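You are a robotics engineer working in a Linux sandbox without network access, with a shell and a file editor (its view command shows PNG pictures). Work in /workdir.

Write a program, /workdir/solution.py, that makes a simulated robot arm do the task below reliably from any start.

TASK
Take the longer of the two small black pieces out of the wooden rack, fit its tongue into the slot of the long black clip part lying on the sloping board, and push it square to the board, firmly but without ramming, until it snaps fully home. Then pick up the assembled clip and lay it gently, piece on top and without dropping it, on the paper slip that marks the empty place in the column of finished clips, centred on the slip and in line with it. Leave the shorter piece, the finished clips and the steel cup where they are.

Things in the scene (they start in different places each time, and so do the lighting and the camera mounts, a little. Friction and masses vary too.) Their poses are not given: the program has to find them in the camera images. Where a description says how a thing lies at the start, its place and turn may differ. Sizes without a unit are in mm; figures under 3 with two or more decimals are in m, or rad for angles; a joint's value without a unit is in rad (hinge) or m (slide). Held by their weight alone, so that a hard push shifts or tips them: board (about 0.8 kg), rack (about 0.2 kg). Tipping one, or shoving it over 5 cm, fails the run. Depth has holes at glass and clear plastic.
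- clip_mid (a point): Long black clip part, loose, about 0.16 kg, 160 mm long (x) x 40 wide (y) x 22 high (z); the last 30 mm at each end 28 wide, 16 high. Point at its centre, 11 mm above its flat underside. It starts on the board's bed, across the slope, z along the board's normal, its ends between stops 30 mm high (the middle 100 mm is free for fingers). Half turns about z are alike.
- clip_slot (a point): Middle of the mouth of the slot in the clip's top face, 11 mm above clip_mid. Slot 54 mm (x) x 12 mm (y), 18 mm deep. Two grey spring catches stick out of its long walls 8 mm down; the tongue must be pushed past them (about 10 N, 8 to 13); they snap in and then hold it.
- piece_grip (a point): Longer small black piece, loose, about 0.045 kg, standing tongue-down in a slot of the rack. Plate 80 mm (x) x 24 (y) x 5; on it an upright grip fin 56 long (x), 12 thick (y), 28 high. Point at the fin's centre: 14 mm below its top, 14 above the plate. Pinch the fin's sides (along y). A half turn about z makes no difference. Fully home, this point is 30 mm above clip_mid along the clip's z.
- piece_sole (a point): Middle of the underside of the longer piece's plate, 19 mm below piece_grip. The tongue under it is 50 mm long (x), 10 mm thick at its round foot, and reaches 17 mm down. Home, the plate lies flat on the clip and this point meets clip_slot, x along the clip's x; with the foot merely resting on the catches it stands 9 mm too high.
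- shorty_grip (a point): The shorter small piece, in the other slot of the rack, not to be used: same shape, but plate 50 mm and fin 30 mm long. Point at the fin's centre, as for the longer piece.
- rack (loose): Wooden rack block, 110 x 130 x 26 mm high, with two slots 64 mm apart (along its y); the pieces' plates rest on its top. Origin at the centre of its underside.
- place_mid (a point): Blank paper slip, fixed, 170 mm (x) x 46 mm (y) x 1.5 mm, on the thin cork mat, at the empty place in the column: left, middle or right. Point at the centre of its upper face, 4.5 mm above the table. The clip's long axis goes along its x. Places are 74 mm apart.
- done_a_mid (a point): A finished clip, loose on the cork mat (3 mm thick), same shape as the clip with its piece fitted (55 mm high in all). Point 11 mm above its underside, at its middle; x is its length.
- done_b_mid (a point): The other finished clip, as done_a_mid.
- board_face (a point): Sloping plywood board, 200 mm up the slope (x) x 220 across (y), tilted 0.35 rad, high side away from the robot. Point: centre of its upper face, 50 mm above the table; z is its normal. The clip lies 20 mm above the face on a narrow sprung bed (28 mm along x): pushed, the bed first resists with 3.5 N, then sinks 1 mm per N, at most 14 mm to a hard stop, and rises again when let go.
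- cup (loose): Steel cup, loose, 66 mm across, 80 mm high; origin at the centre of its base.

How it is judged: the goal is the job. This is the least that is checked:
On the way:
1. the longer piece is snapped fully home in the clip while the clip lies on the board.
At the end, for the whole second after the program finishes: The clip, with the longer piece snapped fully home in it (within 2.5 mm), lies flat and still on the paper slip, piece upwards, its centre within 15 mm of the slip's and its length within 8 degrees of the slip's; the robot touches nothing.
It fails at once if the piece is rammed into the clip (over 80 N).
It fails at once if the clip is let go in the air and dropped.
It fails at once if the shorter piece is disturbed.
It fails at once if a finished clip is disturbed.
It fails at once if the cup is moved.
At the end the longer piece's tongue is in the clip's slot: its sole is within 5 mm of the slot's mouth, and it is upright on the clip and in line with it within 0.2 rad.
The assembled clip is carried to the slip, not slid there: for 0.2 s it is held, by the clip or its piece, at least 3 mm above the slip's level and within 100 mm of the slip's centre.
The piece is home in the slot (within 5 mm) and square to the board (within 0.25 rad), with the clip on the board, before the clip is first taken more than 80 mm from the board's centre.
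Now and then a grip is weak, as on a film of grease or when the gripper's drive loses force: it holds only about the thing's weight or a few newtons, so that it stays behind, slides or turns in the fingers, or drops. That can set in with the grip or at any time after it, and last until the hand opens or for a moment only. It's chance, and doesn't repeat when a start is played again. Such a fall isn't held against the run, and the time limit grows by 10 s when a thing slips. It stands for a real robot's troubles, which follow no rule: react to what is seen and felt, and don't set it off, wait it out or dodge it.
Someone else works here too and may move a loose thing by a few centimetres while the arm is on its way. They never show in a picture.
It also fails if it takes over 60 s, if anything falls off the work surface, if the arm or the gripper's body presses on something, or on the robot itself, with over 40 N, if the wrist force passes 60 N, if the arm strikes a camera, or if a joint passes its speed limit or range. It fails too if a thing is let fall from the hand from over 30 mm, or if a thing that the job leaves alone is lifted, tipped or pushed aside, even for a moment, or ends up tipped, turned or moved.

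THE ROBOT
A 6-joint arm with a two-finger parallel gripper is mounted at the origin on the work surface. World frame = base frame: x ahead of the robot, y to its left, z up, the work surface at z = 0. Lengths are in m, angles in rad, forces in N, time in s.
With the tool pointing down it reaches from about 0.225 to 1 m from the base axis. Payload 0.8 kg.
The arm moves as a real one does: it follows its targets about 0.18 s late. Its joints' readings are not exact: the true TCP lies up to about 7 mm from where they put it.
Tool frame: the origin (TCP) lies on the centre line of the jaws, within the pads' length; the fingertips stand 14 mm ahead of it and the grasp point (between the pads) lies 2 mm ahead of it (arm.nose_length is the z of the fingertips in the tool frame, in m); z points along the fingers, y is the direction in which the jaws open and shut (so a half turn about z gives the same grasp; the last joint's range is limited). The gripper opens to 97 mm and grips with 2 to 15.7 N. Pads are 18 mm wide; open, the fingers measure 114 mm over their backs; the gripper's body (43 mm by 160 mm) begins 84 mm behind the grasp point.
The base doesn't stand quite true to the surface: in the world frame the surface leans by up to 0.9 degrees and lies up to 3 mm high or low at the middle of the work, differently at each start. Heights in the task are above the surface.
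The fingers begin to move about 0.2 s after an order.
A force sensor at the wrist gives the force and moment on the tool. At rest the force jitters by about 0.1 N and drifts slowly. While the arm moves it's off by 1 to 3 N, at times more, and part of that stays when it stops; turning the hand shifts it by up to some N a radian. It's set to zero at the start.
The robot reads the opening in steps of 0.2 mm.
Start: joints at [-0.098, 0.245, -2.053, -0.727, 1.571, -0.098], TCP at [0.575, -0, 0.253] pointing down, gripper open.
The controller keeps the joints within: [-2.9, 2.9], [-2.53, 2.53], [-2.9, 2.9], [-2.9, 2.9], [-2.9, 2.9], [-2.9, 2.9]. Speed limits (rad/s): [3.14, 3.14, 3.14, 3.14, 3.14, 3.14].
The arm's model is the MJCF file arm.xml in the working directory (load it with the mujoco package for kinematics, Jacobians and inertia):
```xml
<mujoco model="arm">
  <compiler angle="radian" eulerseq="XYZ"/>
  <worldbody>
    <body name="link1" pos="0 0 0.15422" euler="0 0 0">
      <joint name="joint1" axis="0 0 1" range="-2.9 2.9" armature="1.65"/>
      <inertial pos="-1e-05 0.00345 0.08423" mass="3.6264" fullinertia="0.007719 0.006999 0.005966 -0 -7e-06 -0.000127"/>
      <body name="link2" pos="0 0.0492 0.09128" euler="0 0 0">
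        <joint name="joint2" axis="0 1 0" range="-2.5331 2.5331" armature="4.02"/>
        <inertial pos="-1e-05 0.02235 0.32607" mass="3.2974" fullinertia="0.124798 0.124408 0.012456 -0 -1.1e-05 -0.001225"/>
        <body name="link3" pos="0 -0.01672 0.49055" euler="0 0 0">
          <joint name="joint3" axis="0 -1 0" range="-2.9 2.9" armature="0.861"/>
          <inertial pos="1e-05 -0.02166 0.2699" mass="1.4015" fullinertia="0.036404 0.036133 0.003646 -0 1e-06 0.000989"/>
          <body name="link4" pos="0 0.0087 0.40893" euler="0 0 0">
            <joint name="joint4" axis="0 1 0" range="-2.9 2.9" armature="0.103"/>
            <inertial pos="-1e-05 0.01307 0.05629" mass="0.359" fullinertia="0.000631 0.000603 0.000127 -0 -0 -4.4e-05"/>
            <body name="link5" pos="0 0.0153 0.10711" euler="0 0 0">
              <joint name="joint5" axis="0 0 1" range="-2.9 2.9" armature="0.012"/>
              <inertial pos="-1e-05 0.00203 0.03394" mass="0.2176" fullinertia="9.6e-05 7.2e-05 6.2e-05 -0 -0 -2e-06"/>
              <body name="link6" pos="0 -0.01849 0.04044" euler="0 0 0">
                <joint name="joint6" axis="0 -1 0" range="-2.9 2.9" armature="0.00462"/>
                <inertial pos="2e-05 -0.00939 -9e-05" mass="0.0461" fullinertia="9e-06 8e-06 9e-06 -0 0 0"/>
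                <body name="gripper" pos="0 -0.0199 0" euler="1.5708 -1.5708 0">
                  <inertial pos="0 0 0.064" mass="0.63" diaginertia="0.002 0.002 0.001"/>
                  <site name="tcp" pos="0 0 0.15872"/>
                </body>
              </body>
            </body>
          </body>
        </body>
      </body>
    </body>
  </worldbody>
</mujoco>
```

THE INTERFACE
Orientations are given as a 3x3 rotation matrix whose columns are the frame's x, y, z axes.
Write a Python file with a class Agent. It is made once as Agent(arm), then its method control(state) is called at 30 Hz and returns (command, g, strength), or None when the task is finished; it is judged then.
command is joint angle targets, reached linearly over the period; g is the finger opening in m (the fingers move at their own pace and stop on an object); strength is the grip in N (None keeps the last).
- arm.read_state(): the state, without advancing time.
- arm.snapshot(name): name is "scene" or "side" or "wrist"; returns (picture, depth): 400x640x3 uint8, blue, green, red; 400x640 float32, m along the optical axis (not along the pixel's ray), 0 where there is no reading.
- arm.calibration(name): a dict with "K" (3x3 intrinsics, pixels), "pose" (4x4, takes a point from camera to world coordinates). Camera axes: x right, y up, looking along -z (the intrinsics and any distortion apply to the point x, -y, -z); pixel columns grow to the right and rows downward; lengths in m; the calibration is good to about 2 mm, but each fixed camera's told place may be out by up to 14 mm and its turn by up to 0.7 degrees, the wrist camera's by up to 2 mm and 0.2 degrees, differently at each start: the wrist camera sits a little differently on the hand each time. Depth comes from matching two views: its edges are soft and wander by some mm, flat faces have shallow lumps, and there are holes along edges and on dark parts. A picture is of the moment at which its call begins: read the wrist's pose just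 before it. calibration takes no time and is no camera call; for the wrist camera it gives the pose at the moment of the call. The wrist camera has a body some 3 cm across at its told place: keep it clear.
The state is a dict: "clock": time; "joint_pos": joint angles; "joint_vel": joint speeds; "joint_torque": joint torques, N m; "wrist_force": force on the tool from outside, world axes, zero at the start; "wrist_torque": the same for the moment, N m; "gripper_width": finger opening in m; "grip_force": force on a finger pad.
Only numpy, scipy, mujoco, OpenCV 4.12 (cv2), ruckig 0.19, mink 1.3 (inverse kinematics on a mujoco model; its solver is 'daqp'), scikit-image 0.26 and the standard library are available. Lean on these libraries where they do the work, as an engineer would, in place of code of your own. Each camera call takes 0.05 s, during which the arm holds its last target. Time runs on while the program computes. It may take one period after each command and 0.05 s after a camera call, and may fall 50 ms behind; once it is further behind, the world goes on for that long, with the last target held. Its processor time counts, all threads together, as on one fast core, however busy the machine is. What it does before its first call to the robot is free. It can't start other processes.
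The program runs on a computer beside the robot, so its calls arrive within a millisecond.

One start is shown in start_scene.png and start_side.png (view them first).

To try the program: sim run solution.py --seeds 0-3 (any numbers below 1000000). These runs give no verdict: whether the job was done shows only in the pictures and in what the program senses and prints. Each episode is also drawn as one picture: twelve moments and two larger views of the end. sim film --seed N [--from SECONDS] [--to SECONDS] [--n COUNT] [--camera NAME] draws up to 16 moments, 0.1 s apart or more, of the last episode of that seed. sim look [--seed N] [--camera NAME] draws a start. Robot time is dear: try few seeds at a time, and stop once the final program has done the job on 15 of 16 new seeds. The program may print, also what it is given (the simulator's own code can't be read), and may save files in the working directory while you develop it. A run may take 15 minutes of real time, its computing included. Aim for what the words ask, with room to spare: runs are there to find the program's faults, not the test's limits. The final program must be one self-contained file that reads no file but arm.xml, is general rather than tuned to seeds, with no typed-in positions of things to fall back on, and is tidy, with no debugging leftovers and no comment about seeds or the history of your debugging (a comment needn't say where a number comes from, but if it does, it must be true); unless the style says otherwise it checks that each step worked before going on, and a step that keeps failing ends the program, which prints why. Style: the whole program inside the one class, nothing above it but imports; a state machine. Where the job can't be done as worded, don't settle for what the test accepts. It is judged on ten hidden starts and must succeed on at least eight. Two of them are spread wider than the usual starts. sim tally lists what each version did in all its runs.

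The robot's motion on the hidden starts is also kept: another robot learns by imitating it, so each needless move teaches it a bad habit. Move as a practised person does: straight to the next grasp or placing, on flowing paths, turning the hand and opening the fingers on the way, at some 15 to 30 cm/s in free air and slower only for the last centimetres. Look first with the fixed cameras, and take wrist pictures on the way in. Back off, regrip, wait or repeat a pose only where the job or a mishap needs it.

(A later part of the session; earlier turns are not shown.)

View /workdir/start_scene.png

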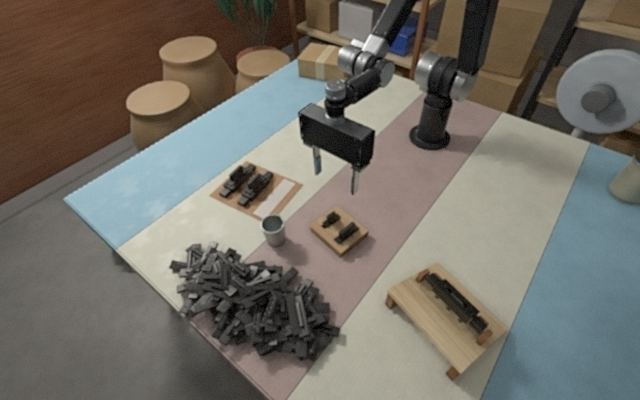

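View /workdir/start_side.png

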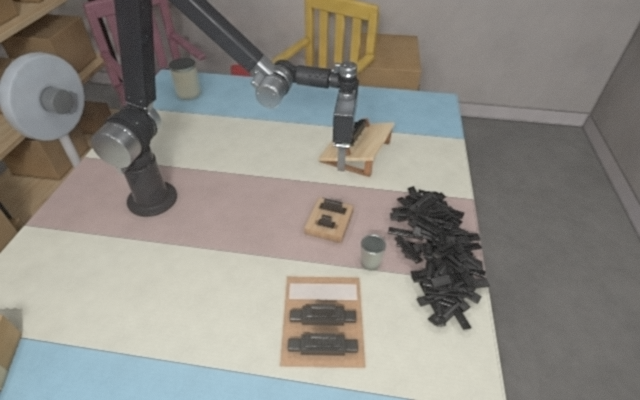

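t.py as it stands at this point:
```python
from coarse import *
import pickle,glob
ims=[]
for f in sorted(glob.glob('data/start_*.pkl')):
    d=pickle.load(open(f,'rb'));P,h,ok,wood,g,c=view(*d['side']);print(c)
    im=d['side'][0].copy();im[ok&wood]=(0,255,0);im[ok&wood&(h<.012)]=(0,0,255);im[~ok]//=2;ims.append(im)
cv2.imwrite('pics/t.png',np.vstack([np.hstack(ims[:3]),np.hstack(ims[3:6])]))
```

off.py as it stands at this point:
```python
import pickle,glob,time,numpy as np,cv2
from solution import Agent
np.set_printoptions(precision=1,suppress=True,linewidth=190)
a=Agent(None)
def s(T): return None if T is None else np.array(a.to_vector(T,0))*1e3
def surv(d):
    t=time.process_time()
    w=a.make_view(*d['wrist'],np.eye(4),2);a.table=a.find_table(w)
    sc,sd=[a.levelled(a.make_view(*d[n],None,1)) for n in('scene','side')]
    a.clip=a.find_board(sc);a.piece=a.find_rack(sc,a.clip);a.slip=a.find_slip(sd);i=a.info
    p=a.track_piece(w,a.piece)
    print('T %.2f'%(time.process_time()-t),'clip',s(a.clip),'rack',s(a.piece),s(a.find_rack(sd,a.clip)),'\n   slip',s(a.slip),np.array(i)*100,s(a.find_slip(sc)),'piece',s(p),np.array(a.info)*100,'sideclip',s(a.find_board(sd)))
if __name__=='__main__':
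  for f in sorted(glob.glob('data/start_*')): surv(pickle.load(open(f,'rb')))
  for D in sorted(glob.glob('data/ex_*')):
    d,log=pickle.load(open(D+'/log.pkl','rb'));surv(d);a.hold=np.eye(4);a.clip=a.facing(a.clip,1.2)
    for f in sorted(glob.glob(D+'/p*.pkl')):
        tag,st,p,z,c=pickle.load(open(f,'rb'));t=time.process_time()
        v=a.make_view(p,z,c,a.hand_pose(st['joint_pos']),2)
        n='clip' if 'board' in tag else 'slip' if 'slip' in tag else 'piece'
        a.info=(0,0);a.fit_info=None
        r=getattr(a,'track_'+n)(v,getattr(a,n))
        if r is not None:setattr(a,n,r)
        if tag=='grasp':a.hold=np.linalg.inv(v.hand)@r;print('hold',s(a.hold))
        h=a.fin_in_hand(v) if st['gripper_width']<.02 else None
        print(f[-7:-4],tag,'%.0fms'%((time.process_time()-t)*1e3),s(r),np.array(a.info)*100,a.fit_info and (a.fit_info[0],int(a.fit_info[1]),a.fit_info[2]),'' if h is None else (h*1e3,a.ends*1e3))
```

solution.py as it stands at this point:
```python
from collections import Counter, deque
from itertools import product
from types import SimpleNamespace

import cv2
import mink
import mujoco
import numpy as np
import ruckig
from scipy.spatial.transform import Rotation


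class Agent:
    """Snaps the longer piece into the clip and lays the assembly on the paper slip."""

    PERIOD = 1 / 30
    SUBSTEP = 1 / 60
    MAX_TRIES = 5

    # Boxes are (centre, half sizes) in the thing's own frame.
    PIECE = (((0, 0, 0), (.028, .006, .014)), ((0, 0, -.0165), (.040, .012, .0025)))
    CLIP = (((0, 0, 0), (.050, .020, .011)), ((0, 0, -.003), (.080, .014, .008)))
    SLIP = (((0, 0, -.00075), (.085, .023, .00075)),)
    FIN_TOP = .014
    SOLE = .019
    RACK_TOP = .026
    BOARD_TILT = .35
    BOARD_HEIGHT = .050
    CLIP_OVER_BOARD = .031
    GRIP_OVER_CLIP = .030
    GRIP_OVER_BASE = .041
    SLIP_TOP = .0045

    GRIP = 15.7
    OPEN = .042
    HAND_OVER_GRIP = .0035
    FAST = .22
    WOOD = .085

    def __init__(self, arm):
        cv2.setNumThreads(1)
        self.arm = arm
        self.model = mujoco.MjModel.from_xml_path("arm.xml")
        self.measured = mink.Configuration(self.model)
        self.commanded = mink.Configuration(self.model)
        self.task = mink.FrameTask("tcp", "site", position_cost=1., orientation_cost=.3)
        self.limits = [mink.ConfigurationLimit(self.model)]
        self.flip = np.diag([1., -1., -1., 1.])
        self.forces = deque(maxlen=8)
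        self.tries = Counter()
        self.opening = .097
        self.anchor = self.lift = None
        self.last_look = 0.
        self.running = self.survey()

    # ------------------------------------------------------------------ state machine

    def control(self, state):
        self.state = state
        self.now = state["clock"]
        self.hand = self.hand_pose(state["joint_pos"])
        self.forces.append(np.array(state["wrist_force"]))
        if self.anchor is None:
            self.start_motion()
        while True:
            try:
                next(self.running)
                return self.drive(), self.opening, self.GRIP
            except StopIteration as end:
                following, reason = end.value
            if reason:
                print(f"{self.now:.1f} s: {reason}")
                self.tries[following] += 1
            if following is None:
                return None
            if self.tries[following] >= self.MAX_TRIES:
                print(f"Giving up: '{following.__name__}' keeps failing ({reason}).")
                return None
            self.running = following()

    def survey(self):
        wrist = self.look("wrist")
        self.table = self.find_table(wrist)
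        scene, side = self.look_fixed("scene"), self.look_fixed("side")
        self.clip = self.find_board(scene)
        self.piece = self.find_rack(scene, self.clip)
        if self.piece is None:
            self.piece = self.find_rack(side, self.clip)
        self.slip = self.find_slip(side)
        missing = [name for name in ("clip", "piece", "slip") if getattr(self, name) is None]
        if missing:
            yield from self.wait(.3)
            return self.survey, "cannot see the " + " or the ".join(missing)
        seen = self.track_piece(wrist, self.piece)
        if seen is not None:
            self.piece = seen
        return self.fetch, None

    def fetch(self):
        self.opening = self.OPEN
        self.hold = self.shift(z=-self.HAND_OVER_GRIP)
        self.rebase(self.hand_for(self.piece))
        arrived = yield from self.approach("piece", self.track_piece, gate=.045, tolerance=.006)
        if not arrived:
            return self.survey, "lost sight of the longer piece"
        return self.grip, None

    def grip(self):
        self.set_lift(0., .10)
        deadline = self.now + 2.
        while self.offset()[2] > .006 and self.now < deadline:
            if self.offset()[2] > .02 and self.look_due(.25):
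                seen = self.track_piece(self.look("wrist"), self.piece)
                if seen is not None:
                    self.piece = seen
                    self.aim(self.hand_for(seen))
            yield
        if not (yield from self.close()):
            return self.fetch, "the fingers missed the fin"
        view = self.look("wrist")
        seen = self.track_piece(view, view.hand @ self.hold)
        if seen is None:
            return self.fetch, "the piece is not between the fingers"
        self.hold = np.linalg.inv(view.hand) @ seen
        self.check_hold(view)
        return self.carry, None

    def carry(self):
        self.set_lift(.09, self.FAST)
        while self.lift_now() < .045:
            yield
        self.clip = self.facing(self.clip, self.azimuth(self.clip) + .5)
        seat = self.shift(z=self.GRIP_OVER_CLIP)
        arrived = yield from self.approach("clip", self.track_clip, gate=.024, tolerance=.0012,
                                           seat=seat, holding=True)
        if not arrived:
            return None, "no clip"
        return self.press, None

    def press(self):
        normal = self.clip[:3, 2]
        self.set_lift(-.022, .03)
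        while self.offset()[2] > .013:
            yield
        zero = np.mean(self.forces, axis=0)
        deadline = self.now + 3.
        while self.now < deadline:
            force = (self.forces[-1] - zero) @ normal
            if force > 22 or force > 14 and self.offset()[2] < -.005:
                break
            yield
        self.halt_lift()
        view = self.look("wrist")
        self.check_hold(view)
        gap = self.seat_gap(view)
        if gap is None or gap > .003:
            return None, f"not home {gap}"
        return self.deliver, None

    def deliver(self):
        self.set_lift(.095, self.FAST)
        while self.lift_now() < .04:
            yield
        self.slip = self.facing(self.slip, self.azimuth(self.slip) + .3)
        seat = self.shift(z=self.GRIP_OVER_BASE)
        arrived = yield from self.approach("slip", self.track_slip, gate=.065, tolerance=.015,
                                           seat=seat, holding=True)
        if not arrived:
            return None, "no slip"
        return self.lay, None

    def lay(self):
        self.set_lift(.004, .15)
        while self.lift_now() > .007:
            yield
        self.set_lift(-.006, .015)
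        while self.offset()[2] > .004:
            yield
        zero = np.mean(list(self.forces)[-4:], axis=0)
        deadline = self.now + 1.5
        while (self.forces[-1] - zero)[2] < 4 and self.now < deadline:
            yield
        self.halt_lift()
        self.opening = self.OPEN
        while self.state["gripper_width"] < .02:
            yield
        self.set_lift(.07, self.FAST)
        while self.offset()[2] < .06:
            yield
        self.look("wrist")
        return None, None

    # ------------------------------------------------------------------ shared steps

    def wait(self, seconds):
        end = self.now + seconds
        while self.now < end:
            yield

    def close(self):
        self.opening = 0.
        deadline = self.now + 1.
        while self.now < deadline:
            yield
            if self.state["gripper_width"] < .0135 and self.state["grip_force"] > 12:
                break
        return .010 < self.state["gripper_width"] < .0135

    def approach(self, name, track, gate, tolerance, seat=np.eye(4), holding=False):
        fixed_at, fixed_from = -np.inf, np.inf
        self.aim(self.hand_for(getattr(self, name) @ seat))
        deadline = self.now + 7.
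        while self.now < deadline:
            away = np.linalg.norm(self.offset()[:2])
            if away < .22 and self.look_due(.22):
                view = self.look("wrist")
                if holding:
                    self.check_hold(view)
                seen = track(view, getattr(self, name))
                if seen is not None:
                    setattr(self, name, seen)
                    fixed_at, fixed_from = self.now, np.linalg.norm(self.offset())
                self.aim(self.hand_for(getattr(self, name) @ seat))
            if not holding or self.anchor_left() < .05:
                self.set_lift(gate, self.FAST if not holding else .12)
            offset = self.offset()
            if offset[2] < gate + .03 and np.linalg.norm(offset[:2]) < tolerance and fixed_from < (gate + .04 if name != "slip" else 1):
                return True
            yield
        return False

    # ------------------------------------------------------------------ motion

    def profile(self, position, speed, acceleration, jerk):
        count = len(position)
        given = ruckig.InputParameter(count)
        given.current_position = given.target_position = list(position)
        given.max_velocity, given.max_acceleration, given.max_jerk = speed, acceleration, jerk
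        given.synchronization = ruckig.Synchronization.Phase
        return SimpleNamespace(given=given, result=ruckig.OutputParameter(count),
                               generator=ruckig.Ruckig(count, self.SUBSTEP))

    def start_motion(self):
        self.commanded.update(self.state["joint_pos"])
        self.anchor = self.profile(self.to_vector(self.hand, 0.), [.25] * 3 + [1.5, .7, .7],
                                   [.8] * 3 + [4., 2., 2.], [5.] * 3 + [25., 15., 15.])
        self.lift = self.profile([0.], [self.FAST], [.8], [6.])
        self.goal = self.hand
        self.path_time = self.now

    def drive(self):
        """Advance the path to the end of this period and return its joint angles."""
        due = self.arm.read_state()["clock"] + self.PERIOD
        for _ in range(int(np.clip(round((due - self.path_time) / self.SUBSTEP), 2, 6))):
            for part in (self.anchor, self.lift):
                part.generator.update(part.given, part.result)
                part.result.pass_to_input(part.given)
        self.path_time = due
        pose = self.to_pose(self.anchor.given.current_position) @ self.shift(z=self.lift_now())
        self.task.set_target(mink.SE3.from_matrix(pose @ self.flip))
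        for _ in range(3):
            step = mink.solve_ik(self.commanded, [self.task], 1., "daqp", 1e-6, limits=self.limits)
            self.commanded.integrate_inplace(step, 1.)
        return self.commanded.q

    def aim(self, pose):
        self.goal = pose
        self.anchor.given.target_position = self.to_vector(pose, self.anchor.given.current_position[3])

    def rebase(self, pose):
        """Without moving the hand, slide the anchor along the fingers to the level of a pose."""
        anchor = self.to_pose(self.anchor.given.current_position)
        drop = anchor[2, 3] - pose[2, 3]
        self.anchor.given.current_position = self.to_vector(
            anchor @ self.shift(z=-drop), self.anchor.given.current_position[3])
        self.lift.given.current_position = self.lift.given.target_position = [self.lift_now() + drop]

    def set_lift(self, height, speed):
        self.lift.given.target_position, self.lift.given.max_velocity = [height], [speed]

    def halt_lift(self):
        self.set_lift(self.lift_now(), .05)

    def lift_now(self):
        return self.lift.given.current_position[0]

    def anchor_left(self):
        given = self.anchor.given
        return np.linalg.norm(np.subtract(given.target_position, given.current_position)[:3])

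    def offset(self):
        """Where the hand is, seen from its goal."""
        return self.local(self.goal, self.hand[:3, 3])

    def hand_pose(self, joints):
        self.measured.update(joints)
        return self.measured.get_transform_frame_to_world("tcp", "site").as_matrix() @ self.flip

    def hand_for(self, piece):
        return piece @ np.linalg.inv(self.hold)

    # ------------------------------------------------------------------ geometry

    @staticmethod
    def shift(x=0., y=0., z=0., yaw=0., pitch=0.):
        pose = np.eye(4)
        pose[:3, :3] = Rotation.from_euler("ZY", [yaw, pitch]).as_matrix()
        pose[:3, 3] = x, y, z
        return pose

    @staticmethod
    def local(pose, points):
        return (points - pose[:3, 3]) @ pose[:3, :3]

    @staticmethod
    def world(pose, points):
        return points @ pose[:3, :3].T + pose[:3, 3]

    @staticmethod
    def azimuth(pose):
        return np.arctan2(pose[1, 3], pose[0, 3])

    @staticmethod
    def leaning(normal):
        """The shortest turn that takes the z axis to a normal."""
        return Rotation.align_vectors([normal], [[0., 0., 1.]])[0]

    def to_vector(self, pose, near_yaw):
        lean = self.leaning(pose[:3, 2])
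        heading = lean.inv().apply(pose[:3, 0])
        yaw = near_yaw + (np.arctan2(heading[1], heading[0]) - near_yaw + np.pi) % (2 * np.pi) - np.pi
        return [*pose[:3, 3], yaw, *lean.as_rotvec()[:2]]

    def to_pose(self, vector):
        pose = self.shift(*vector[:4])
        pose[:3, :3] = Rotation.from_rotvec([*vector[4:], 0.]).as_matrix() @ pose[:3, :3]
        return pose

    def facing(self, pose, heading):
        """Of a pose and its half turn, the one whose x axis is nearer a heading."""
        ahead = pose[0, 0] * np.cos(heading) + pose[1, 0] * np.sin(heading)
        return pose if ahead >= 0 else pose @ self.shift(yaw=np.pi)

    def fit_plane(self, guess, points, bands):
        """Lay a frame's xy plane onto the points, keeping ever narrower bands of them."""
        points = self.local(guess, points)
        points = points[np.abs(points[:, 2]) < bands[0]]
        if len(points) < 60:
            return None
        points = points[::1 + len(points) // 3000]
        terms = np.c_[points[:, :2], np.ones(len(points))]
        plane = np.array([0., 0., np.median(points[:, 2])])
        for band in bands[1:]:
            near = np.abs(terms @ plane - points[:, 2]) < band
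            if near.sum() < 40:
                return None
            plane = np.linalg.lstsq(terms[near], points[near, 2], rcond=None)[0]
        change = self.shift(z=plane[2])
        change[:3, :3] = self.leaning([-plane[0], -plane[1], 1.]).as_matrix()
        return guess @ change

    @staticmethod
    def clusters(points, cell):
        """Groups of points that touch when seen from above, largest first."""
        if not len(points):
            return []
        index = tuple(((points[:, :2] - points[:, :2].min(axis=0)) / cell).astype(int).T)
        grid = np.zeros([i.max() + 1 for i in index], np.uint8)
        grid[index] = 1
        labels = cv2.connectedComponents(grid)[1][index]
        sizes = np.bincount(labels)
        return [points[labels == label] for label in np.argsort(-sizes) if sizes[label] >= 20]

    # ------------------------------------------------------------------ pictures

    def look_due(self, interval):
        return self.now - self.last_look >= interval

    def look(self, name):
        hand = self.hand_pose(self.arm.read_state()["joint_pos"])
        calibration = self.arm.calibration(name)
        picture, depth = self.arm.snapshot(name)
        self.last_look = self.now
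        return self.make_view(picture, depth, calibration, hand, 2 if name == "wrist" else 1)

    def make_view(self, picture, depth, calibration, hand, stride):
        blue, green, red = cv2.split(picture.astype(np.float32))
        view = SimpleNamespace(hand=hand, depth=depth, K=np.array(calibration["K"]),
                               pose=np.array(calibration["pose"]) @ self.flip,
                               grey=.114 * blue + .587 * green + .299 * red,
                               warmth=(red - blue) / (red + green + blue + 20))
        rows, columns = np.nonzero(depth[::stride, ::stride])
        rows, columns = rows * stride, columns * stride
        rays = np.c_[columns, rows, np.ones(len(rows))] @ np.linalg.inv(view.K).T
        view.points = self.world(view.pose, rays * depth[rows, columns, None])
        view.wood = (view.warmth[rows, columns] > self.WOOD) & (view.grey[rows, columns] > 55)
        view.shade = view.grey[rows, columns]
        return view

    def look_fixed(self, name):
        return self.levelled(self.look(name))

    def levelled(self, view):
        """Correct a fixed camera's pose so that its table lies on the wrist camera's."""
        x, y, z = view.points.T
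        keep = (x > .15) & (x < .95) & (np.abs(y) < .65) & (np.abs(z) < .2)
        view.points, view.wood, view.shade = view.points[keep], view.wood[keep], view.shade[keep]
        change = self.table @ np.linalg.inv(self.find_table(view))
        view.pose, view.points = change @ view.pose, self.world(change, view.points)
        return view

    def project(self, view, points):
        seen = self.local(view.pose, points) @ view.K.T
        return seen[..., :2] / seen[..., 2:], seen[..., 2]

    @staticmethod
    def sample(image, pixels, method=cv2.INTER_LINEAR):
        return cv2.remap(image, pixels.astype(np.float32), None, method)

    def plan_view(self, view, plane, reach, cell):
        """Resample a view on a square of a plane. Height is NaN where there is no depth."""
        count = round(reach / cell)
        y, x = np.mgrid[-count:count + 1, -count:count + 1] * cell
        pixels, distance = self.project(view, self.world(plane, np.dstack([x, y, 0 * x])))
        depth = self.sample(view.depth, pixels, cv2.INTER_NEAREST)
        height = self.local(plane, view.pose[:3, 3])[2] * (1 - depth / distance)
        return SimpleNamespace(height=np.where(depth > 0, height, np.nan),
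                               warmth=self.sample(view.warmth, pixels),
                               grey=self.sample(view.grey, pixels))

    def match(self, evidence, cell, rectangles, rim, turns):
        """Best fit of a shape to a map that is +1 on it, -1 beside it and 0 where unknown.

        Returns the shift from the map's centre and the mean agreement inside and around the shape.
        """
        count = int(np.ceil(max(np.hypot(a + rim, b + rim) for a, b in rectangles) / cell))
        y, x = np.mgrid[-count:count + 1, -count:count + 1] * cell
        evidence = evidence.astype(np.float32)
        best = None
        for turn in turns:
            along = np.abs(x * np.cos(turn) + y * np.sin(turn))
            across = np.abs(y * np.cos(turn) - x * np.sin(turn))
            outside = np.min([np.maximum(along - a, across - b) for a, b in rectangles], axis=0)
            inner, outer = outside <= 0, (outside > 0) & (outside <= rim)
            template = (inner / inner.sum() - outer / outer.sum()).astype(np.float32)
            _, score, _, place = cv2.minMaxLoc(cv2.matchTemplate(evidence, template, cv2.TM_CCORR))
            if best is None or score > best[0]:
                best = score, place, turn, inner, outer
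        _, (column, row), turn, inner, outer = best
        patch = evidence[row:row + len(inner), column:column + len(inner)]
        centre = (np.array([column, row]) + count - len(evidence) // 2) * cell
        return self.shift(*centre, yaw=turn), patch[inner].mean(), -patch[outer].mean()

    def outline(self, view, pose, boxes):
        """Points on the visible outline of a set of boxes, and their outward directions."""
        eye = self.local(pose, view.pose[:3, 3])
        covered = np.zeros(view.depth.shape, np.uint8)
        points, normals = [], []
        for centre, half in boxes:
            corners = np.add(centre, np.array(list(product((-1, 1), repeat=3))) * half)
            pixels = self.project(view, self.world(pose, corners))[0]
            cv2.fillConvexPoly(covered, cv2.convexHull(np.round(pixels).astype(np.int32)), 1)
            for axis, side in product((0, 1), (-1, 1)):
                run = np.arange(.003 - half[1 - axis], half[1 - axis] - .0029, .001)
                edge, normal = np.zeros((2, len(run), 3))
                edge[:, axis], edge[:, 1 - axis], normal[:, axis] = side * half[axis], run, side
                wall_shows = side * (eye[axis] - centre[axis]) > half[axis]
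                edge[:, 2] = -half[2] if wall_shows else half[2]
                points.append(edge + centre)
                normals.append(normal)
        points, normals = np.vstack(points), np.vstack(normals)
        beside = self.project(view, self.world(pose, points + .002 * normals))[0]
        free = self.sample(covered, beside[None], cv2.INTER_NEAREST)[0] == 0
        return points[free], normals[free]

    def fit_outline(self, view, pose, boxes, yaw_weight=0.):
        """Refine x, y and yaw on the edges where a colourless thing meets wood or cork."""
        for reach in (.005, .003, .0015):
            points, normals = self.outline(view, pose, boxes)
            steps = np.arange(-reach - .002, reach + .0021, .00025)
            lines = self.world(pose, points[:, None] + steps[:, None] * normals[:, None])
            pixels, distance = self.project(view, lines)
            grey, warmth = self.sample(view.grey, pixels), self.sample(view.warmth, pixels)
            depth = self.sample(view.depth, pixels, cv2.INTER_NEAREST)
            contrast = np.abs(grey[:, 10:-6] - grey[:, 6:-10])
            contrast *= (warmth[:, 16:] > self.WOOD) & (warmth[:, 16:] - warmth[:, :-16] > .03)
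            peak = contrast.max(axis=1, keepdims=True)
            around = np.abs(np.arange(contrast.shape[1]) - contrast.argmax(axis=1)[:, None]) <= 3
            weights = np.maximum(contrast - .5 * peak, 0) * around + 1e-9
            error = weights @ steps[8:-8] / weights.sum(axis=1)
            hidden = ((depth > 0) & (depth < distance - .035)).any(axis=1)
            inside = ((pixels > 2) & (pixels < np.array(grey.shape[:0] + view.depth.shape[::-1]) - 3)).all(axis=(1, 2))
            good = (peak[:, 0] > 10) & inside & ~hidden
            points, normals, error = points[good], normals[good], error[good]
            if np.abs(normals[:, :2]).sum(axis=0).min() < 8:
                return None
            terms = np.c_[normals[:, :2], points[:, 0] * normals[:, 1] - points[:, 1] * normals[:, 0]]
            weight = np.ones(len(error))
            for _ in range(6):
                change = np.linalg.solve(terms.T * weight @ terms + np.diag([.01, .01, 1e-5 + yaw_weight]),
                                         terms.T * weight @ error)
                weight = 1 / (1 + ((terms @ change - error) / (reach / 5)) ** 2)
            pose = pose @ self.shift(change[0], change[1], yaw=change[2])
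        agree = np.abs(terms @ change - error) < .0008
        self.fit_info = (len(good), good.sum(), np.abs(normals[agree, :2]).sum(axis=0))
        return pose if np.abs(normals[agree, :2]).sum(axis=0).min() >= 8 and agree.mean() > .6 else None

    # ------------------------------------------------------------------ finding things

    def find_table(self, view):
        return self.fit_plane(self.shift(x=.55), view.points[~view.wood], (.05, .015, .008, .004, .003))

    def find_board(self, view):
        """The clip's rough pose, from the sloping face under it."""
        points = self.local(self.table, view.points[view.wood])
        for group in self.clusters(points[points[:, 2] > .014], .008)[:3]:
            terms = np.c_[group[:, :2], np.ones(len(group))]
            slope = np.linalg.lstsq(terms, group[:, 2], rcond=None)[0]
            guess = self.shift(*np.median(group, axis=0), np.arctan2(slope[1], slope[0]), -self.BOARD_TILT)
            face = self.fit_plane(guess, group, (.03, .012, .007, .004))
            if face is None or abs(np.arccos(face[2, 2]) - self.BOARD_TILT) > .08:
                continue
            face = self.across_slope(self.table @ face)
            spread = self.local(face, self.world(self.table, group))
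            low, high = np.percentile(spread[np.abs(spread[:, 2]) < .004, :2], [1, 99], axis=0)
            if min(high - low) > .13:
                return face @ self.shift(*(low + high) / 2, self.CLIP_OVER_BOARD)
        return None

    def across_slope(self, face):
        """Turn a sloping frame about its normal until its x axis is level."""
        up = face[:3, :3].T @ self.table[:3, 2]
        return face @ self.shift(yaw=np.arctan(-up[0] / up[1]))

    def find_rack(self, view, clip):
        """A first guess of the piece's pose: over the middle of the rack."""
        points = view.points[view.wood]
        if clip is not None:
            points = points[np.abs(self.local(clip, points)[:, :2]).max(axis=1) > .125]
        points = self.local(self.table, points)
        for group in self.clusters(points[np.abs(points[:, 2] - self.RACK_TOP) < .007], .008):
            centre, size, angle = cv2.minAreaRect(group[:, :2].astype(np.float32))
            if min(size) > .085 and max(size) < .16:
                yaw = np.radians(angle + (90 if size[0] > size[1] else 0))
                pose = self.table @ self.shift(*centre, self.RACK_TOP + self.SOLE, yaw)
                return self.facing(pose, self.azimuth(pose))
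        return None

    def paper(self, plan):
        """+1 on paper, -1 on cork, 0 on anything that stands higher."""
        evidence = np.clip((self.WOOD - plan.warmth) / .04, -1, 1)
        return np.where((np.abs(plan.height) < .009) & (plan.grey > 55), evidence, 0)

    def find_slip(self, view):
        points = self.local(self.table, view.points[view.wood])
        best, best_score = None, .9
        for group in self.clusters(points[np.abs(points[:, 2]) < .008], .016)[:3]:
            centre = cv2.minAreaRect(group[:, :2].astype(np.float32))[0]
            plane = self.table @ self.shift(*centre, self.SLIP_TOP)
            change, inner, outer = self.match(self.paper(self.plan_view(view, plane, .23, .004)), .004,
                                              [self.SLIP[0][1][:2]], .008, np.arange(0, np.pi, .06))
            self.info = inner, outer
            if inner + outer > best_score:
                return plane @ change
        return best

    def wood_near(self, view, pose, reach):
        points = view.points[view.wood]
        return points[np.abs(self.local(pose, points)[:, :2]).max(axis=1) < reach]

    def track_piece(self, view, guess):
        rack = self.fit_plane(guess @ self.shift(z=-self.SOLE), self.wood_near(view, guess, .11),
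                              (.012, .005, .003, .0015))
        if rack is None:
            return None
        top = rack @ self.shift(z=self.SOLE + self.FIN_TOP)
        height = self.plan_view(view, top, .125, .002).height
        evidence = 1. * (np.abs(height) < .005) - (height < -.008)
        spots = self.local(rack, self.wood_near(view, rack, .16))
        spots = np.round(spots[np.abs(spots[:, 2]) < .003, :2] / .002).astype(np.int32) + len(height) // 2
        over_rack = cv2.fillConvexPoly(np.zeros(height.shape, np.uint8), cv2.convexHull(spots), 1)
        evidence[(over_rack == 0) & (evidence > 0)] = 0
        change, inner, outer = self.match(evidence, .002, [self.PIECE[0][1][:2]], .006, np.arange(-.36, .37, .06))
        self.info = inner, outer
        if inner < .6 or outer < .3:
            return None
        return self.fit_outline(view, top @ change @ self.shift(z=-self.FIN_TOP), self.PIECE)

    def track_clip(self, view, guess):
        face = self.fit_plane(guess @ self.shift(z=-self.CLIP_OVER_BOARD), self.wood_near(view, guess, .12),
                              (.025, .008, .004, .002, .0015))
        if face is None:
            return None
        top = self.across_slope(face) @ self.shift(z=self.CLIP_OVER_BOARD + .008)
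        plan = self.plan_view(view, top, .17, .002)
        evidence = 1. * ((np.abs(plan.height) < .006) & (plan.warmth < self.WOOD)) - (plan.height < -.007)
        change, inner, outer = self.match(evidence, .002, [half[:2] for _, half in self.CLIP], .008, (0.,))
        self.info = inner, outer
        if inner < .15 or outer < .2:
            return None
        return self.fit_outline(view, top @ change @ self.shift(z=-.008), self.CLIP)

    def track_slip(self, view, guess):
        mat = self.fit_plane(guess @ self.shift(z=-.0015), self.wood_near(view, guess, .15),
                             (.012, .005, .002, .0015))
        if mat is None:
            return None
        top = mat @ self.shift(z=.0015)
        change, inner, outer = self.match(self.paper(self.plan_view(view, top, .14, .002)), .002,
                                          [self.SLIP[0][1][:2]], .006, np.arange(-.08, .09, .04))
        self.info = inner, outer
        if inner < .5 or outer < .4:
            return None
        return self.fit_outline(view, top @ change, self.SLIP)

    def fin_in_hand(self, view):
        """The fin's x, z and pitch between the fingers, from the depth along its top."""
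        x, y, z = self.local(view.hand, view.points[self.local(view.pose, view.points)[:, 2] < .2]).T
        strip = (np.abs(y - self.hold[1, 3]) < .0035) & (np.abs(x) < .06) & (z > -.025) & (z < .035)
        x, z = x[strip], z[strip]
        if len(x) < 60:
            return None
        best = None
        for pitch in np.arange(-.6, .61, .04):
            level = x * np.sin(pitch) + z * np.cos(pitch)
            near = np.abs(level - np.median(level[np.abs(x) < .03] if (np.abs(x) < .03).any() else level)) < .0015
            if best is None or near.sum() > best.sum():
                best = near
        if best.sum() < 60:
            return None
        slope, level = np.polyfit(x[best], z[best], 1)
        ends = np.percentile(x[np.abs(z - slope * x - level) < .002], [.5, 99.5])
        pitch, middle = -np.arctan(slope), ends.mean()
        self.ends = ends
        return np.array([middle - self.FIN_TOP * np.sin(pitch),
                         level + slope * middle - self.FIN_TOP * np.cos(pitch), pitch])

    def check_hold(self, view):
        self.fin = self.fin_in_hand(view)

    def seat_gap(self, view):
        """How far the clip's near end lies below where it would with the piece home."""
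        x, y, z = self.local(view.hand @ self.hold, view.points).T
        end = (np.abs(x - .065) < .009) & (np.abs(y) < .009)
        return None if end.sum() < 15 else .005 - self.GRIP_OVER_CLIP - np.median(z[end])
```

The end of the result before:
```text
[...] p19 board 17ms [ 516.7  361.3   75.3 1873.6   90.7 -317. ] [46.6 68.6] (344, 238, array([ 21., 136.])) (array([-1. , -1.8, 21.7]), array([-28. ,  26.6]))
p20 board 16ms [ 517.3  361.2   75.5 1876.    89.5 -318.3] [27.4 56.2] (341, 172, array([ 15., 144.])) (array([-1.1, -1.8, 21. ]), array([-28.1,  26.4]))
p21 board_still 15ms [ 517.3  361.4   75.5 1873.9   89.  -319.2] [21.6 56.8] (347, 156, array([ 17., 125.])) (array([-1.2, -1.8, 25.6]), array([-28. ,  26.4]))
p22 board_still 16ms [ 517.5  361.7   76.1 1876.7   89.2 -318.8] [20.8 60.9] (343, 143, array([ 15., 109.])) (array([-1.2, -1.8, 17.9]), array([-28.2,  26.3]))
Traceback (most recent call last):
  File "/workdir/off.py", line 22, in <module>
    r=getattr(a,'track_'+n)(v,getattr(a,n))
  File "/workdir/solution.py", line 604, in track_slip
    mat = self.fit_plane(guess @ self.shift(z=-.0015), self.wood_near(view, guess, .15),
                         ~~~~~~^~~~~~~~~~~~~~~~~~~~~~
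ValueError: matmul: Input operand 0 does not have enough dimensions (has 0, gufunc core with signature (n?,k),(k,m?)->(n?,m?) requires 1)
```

```bash
cd /workdir; cat > t.py <<'E'
from off import *
D=sorted(glob.glob('data/ex_*'))[0]
d,log=pickle.load(open(D+'/log.pkl','rb'));surv(d);a.hold=np.eye(4);a.clip=a.facing(a.clip,1.2);ims=[]
for k in (17,18,19,21):
    tag,st,p,z,c=pickle.load(open(D+'/p%02d.pkl'%k,'rb'));v=a.make_view(p,z,c,a.hand_pose(st['joint_pos']),2)
    r=a.track_clip(v,a.clip)
    if r is not None:a.clip=r
    pts,n=a.outline(v,a.clip,a.CLIP);uv=a.project(v,a.world(a.clip,pts))[0]
    im=cv2.resize(p,None,fx=3,fy=3,interpolation=cv2.INTER_CUBIC)
    for u in uv: cv2.circle(im,tuple(np.round((u+.5)*3-.5).astype(int)),1,(0,255,0),-1)
    x=int(np.clip(uv[:,0].mean()*3-240,0,1440));ims.append(im[:900,x:x+480])
top=np.hstack(ims);ims=[]
for f in sorted(glob.glob('data/start_*')):
    d=pickle.load(open(f,'rb'));surv(d);col=[]
    for n in ('side','scene'):
        v=a.levelled(a.make_view(*d[n],None,1));pl=a.slip if a.slip is not None else a.shift(.43,-.15,.004)
        e=a.paper(a.plan_view(v,pl,.158,.002));col.append(cv2.resize(((e+1)*127).astype('u1'),(320,320)))
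    ims.append(np.vstack(col))
cv2.imwrite('pics/t.png',np.vstack([top,cv2.cvtColor(np.hstack(ims),cv2.COLOR_GRAY2BGR)]))
E
python t.py >/dev/null
```

View /workdir/pics/t.png

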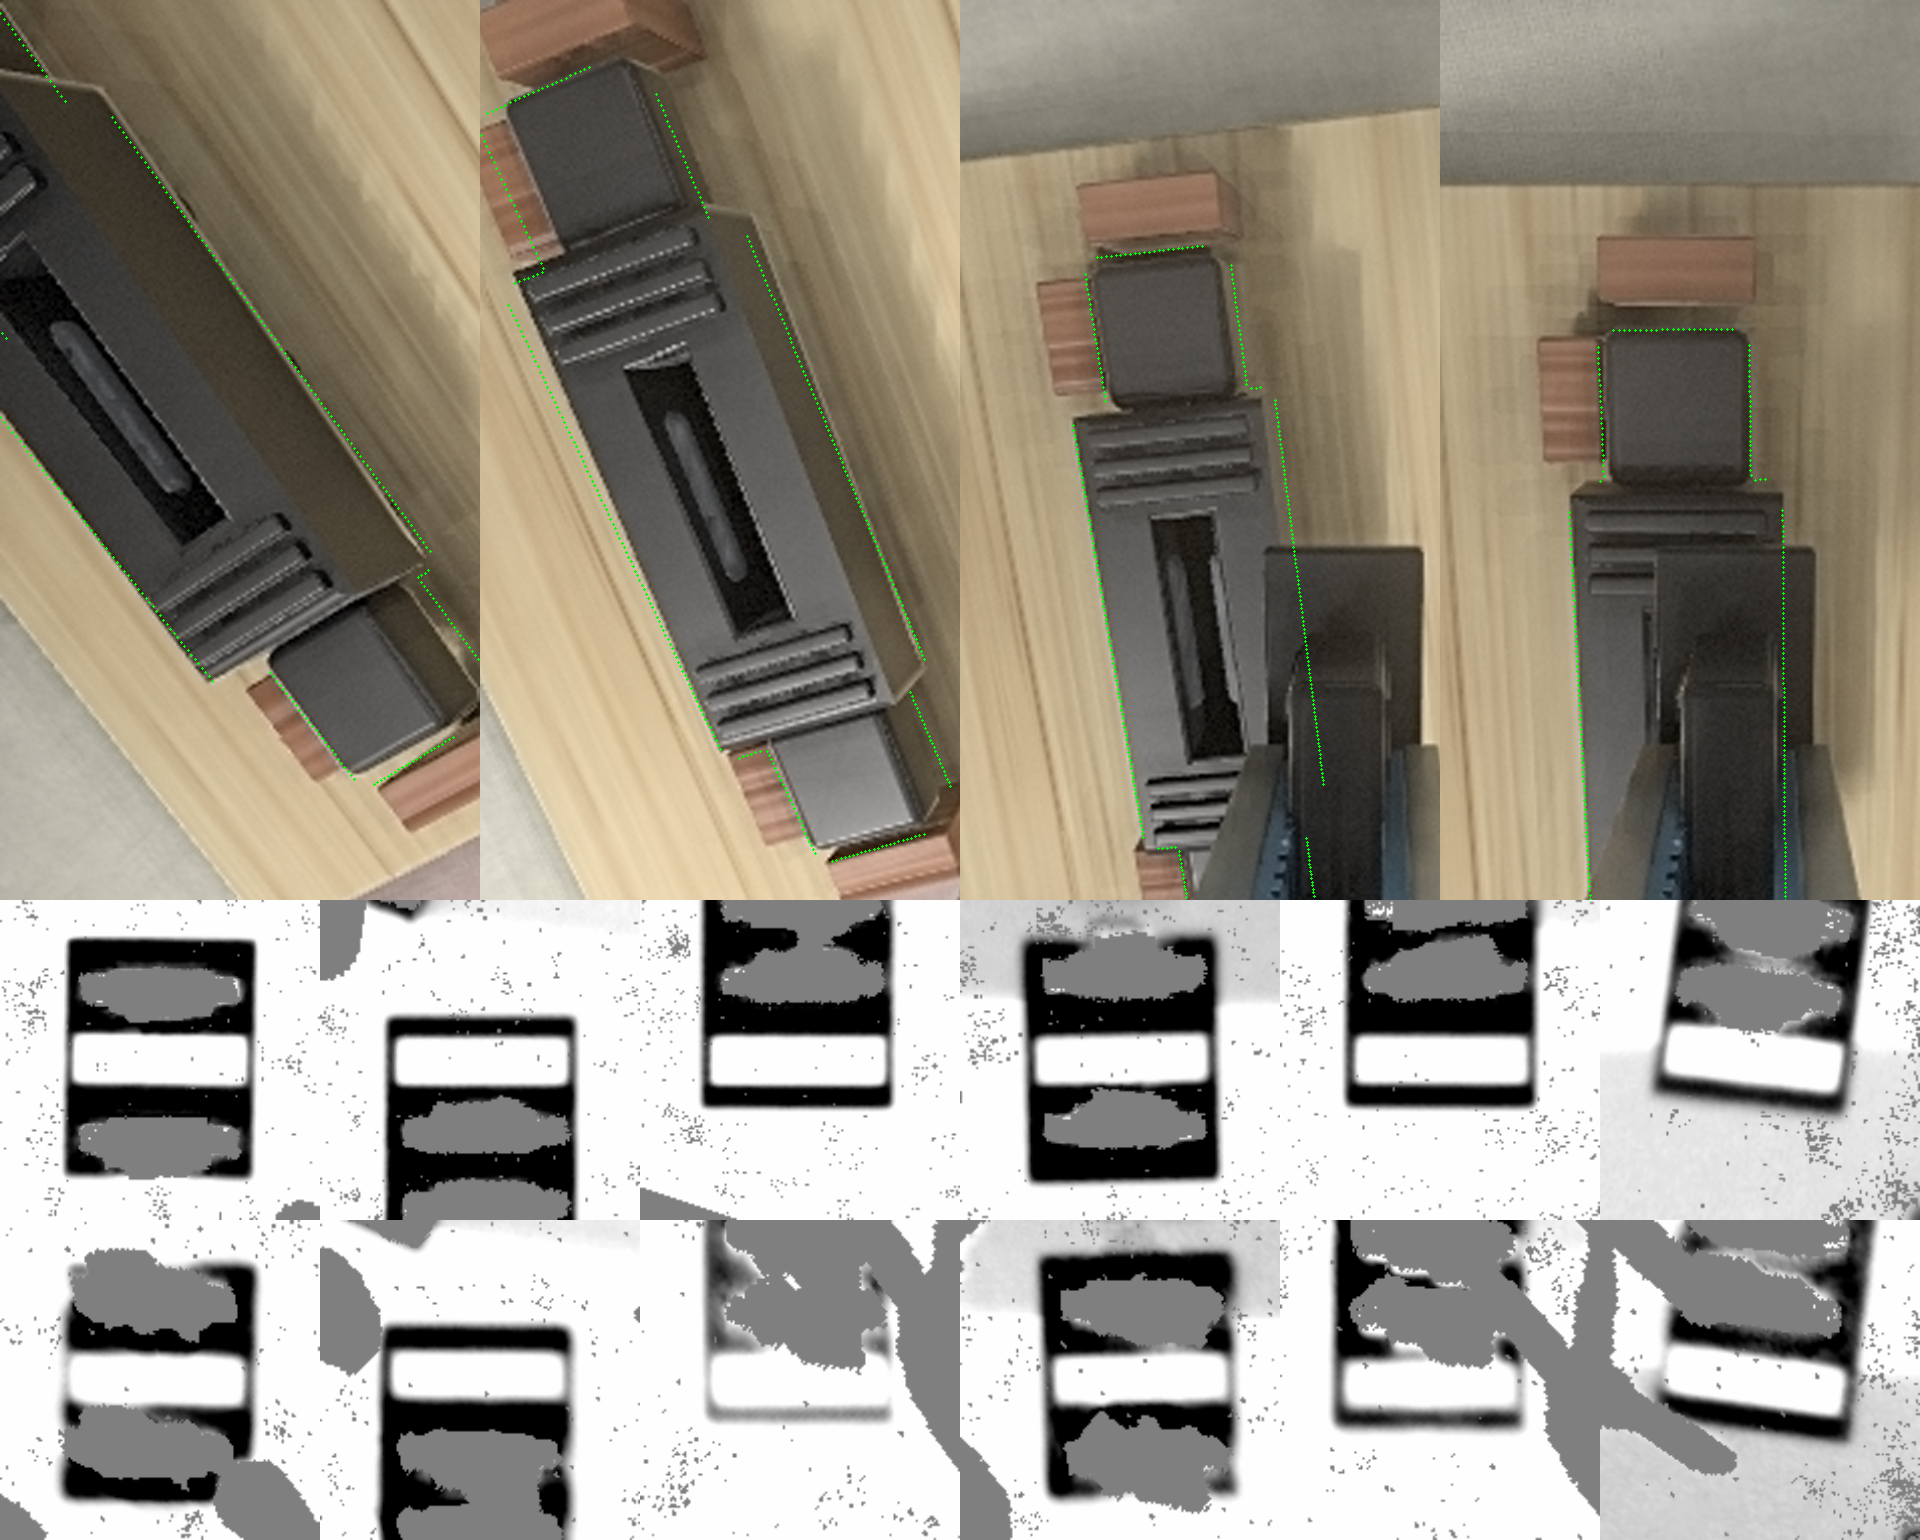

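```bash
cd /workdir; python - <<'E'
s=open('solution.py').read()
a=s.index("                wall_shows = side");b=s.index("        points, normals = np.vstack(points)")
s=s[:a]+'''                # A glossy wall mirrors the wood, so an edge counts only where little of its wall shows.
                wall = (side * (eye[axis] - centre[axis]) - half[axis]) * 2 * half[2] / eye[2]
                if wall < .0015:
                    edge[:, 2] = half[2] if wall < 0 else 0
                    points.append(edge + centre)
                    normals.append(normal)
'''+s[b:]
a=s.index("    def find_slip");b=s.index("    def wood_near")
s=s[:a]+'''    def find_slip(self, views):
        plane = self.table @ self.shift(z=self.SLIP_TOP)
        best, best_score = None, .8
        for view in views:
            evidence = self.paper(self.plan_view(view, plane, .7, .005))
            change, inner, outer = self.match(evidence, .005, [(.087, .025)], .007, np.arange(0, np.pi, .06))
            self.info = inner, outer
            if inner + outer > best_score:
                best, best_score = plane @ change, inner + outer
        return best

'''+s[b:]
s=s.replace("self.find_slip(side)","self.find_slip((side, scene))")
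s=s.replace("np.array(grey.shape[:0] + view.depth.shape[::-1])","np.array(view.depth.shape[::-1])")
s=s.replace('''        seen = self.track_piece(view, view.hand @ self.hold)
        if seen is None:
            return self.fetch, "the piece is not between the fingers"
        self.hold = np.linalg.inv(view.hand) @ seen
        self.check_hold(view)
''','''        self.fin = self.fin_in_hand(view)
        if self.fin is None:
            return self.fetch, "the piece is not between the fingers"
        x, z, pitch = self.fin
        seen = self.fit_outline(view, view.hand @ self.shift(x, 0., z, pitch=pitch), self.PIECE, yaw_weight=10.)
        if seen is None:
            return self.fetch, "the piece is not between the fingers"
        self.hold = np.linalg.inv(view.hand) @ seen
''')
open('solution.py','w').write(s)
s=open('off.py').read()
s=s.replace("a.find_slip(sd)","a.find_slip([sd])").replace("a.find_slip(sc)","a.find_slip([sc])")
open('off.py','w').write(s)
E
OMP_NUM_THREADS=1 OPENBLAS_NUM_THREADS=1 python off.py | grep -v -e ' rack ' -e lift | cut -c1-150
cat > dev.py <<'E'
import pickle,os,time,numpy as np
_ns={};exec(compile(open('solution.py').read(),'solution.py','exec'),_ns);Base=_ns['Agent']
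class Tap:
    def __init__(s,arm,ag): s.a=arm;s.ag=ag;s.nose_length=arm.nose_length
    def read_state(s): return s.a.read_state()
    def calibration(s,n): s.st=s.a.read_state();s.c=s.a.calibration(n);return s.c
    def snapshot(s,n):
        p,z=s.a.snapshot(n);s.ag.pics.append((n,s.ag.running.__name__,s.st,p,z,s.c));return p,z
class Agent(Base):
    def __init__(s,arm):
        s.pics=[];s.log=[];s.ev=[];super().__init__(Tap(arm,s))
        for n in ('track_piece','track_clip','track_slip','fin_in_hand','seat_gap','track_fin'):
            if hasattr(s,n): s.wrap(n)
    def wrap(s,n):
        f=getattr(s,n)
        def g(*a,**k):
            r=f(*a,**k);s.ev.append((s.now,len(s.pics)-1,n,r));return r
        setattr(s,n,g)
    def dump(s):
        D='runs/%d'%(time.time_ns()//1000%10**10);os.makedirs(D);pickle.dump((s.log,s.ev),open(D+'/log.pkl','wb'))
        for i,p in enumerate(s.pics):pickle.dump(p,open(D+'/p%02d.pkl'%i,'wb'))
        seq=[];[seq.append((l['name'],l['st']['clock'])) for l in s.log if not seq or seq[-1][0]!=l['name']]
        print(D,' '.join('%s@%.1f'%x for x in seq))
    def control(s,st):
        try: r=super().control(st)
        except Exception: s.dump();raise
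        if r is None or st['clock']>58: s.dump();return None
        s.log.append(dict(st=st,name=s.running.__name__,off=s.offset(),lift=s.lift_now(),hand=s.hand,goal=s.goal,q=r[0].copy(),g=r[1],hold=getattr(s,'hold',None)))
        return r
E
cat > show.py <<'E'
import pickle,sys,numpy as np,glob,cv2
from solution import Agent
np.set_printoptions(precision=1,suppress=True,linewidth=190,floatmode='fixed')
a=Agent(None);D=sys.argv[1];t0,t1=map(float,sys.argv[2:4]);k=int(sys.argv[4]) if len(sys.argv)>4 else 2
log,ev=pickle.load(open(D+'/log.pkl','rb'));out=[]
for l in log[::k]:
    st=l['st'];out.append((st['clock'],'%-7s lift %5.1f off %s F %s w %.1f g %.1f'%(l['name'],l['lift']*1e3,l['off']*1e3,st['wrist_force']@l['goal'][:3,:3],st['gripper_width']*1e3,st['grip_force'])))
for t,i,n,r in ev:
    if isinstance(r,np.ndarray) and r.ndim==2:r=np.array(a.to_vector(r,0))
    out.append((t,'      p%02d %s %s'%(i,n,None if r is None else np.array(r)*1e3)))
for t,x in sorted(out,key=lambda x:x[0]):
    if t0<=t<=t1:print('%.2f'%t,x)
ims=[]
for f in sorted(glob.glob(D+'/p*.pkl')):
    n,nm,st,p,z,c=pickle.load(open(f,'rb'))
    if t0<=st['clock']<=t1:
        im=cv2.resize(p,(384,240),interpolation=cv2.INTER_AREA);cv2.putText(im,f'{f[-7:-4]} {nm} {st["clock"]:.1f}',(5,15),0,.5,(0,255,255));ims.append(im)
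while len(ims)%5:ims.append(ims[0]*0)
if ims:cv2.imwrite('pics/t.png',np.vstack([np.hstack(ims[i:i+5]) for i in range(0,len(ims),5)]))
E
sim run dev.py --seeds 0-1
```

```text
   slip [ 550.  -345.    -0.6  120.     4.5   -5.2] [93.7 50.6] [ 545.  -345.    -0.7  120.     4.5   -5.2] piece [669.5   7.9  41.5 139.3   4.3  -4.7
   slip [ 555.1 -305.     0.9 3000.    -1.5   22.1] [85.6 65.9] [ 560.1 -300.     0.8 3000.    -1.5   22.1] piece [658.3 -61.6  38.2 287.9  -0.9  21.8
   slip [ 415.  -385.     0.2 2940.     9.8    9.8] [92.5 59.5] None piece [655.  -84.6  40.9 202.7   9.8  10. ] [ 62.7 -10.6] sideclip [ 464.7  243.9
   slip [ 590.  -210.     0.1 3120.     7.3    6.2] [85.1 74.6] [ 570.  -210.     0.3 3120.     7.3    6.2] piece [576.2 -12.7  41.6 -16.6   6.4   6.2
   slip [ 435.  -310.    -2.4 3000.    11.1    9.3] [84.  58.6] [ 445.  -315.    -2.5 3000.    11.1    9.3] piece [566.8  62.9  40.6   0.9  11.    7.3
   slip [ 425.1 -150.     4.4  120.    -3.5   18.6] [94.5 12.5] [ 425.1 -150.     4.4  120.    -3.5   18.6] piece [631.3 106.8  39.7  99.   -3.3  18.8
   slip [ 555.1 -305.     0.9 3000.    -1.5   22.1] [85.6 65.9] [ 560.1 -300.     0.8 3000.    -1.5   22.1] piece [658.3 -61.6  38.2 287.9  -0.9  21.8
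p05 rack_still 11ms [658.3 -61.9  40.1 287.4  -1.8  24.4] [87.  85.3] (181, 181, array([ 21., 150.])) 
p08 rack_still 12ms [658.4 -62.   40.4 287.6  -1.6  23.5] [74.4 99.1] (182, 182, array([ 20., 152.])) 
p09 pregrasp 12ms [658.8 -61.9  40.6 287.4  -1.   24.5] [ 76.4 100. ] (190, 189, array([ 19., 153.])) 
hold [-2.   1.1 -1.3  4.6  6.9 24.1]
p10 grasp 16ms [658.5 -60.9  40.6 294.8  -0.4  24.3] [88.8 34. ] (189, 113, array([19., 71.])) (array([-1.7, -1.3, 19. ]), array([-28.9,  26.1]))
p14 board 11ms None [-14.8  27.3] None (array([-1. , -1.3, 28. ]), array([-27.3,  26. ]))
p15 board 10ms None [-16.7  28.2] None (array([-1.4, -1.4, 25.3]), array([-28.1,  26. ]))
p16 board 11ms None [ 0.  21.7] None (array([-1.2, -1.4, 29.6]), array([-27.4,  25.9]))
p17 board 15ms [ 537.4  232.7   74.9 1366.4  -88.9 -316.1] [52.4 44.9] (260, 100, array([23., 61.])) (array([-1.2, -1.4, 26.6]), array([-27.6,  26. ])
p18 board 15ms None [71.8 85. ] (206, 206, array([24., 96.])) (array([-1.2, -1.3, 28. ]), array([-27.7,  26.1]))
p19 board 15ms [ 539.5  232.    74.8 1331.3  -92.8 -317.1] [47.1 63.5] (200, 157, array([ 25., 123.])) (array([-1.3, -1.4, 25. ]), array([-27.8,  26. 
p20 board_still 16ms [ 539.2  230.    74.8 1333.4  -94.5 -317.6] [24.4 54.2] (339, 160, array([ 16., 137.])) (array([-1.1, -1.3, 24.3]), array([-27.2,
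p21 board_still 16ms [ 539.6  230.2   75.4 1335.1  -94.1 -317.2] [22.7 60.7] (335, 154, array([ 20., 126.])) (array([-1.2, -1.3, 27. ]), array([-27.7,
p22 slip 6ms None [0 0] None (array([-1. , -1.3, 25.9]), array([-27.2,  26. ]))
p23 slip 7ms None [0 0] None (array([-0.8, -1.3, 24.4]), array([-27.1,  26.1]))
p24 slip 7ms None [0 0] None (array([-1.1, -1.3, 22.9]), array([-27.5,  26.1]))
p25 slip 13ms None [ 9.5 21.7] None (array([-1. , -1.3, 18.6]), array([-27.5,  26.1]))
p26 slip 17ms [ 545.5 -300.7    1.4 3007.3   -5.    24.1] [68.5 43.3] (247, 132, array([41., 91.])) (array([-1.1, -1.4, 25. ]), array([-27.3,  25.9]))
p27 slip 18ms [ 545.2 -299.7    0.8 3004.1   -2.9   24.8] [93.  61.2] (412, 364, array([ 41., 305.])) (array([-1.2, -1.3, 25. ]), array([-27.6,  25.9]
p28 slip 18ms [ 545.  -298.5    0.4 3008.1   -1.    24.3] [98.8 76. ] (412, 412, array([ 82., 328.])) (array([-0.8, -1.4, 25.9]), array([-26.9,  26. ]
p29 slip 19ms [ 545.  -297.3    0.4 3007.6    0.1   23.4] [98.9 78.2] (412, 412, array([ 82., 330.])) (array([-1.1, -1.3, 26.5]), array([-27.6,  26.1]
p30 slip 19ms [ 545.  -296.2    0.5 3005.6    1.2   23. ] [89.5 61.3] (412, 338, array([ 62., 276.])) (array([-0.8, -1.4, 27.4]), array([-27.1,  26.3]
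p31 slip 13ms None [40.4 57.1] None (array([-0.9, -1.4, 26.2]), array([-27.2,  26. ]))
p32 slip_still 14ms None [33.4 53.9] None (array([-1.2, -1.4, 21. ]), array([-27.6,  25.8]))
   slip [ 425.1 -150.     4.4  120.    -3.5   18.6] [94.5 12.5] [ 425.1 -150.     4.4  120.    -3.5   18.6] piece [631.3 106.8  39.7  99.   -3.3  18.8
p05 rack_still 12ms [633.2 105.9  41.6  98.4  -4.6  19.3] [80.5 87.8] (187, 187, array([ 31., 150.])) 
p08 rack_still 13ms [633.5 106.   41.9  99.2  -4.9  18.2] [81.7 85.7] (183, 179, array([ 29., 148.])) 
p09 pregrasp 14ms [633.7 106.   42.2  98.7  -4.4  18.6] [73.4 97.3] (189, 188, array([ 29., 156.])) 
hold [-1.2 -0.2 -1.9 16.8 -2.4 20.4]
p10 grasp 17ms [634.1 105.9  42.1 122.8  -4.3  18.6] [79.3 35.3] (184, 111, array([26., 73.])) (array([-1. , -1.8, 17.2]), array([-27.9,  26.3]))
p14 board 10ms None [-3.4 40.8] None (array([-0.9, -1.8, 23.8]), array([-27.7,  26.5]))
p15 board 11ms None [12.1 27.2] None (array([-1.1, -1.8, 25.2]), array([-27.8,  26.4]))
p16 board 11ms None [10.3 49.7] None (array([-1.1, -1.8, 24.4]), array([-27.9,  26.4]))
p17 board 12ms None [59.9 58.6] None (array([-1.1, -1.8, 25.2]), array([-27.9,  26.3]))
p18 board 15ms [ 515.7  362.4   75.2 1874.3   92.6 -316.2] [65.6 66.5] (205, 170, array([ 23., 104.])) (array([-1.1, -1.8, 23.5]), array([-28. ,  26.5
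p19 board 15ms [ 516.7  361.3   75.3 1872.    90.7 -317. ] [46.9 68.6] (203, 156, array([ 22., 113.])) (array([-1. , -1.8, 21.6]), array([-28. ,  26.6
p20 board 15ms [ 516.1  364.8   75.5 1874.1   89.5 -318.3] [27.5 56.2] (344, 173, array([ 19., 149.])) (array([-1.1, -1.8, 20.7]), array([-28.1,  26.4
p21 board_still 15ms [ 517.3  361.4   75.5 1874.    89.  -319.2] [23.5 54.9] (343, 154, array([ 19., 127.])) (array([-1.2, -1.8, 25.5]), array([-28. ,
p22 board_still 16ms [ 517.5  361.7   76.1 1877.    89.2 -318.8] [20.9 60.8] (339, 139, array([ 14., 109.])) (array([-1.2, -1.8, 17.7]), array([-28.2,
p23 slip 7ms None [0 0] None (array([-1.2, -1.8, 25. ]), array([-28.1,  26.5]))
p24 slip 7ms None [0 0] None (array([-1.2, -1.8, 23.3]), array([-28. ,  26.2]))
p25 slip 7ms None [0 0] None (array([-1.1, -1.8, 23.2]), array([-27.9,  26.2]))
p26 slip 6ms None [0 0] None (array([-1.2, -1.8, 24.2]), array([-28. ,  26.3]))
p27 slip 6ms None [0 0] None (array([-0.8, -1.8, 17. ]), array([-27.5,  26.3]))
p28 slip 14ms None [17.6 21.8] None (array([-0.9, -1.8, 23. ]), array([-27.7,  26.5]))
p29 slip 20ms [ 425.7 -151.6    3.9  135.7   -4.7   20.1] [65.8 44.1] (412, 268, array([ 41., 225.])) (array([-1. , -1.8, 17.9]), array([-28.1,  26.5]
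p30 slip 20ms [ 425.2 -150.     3.6  130.1   -3.1   20.4] [96.5 63.6] (412, 367, array([ 66., 301.])) (array([-0.8, -1.8, 24.5]), array([-27.4,  26.5]
p31 slip 21ms [ 424.8 -148.8    3.5  130.7   -1.5   19.8] [65.1 55.7] (412, 266, array([ 43., 223.])) (array([-0.8, -1.8, 24.2]), array([-27.3,  26.3]
p32 slip_still 15ms None [40.8 58. ] None (array([-1.2, -1.8, 22.5]), array([-28.2,  26.4]))
seed 0: ran (14.5 s, 0.1 s of it while the program computed)
  peaks (forces smoothed over 0.04 s; joint_speed as a share of its limit): {'wrist_N': 34.52, 'joint_speed': 0.21}
  printed:
    runs/4312273113 fetch@0.0 grip@1.3 carry@2.5 press@5.2 deliver@7.0 lay@10.7
seed 1: ran (13.61 s, 0.09 s of it while the program computed)
  peaks (forces smoothed over 0.04 s; joint_speed as a share of its limit): {'wrist_N': 24.99, 'joint_speed': 0.23}
  printed:
    runs/4311988295 fetch@0.0 grip@1.3 carry@2.5 press@5.1 deliver@6.6 lay@9.8
seed 0 drawn, picture: /workdir/pics/film_12_0.png
seed 1 drawn, picture: /workdir/pics/film_12_1.png
2 run
```

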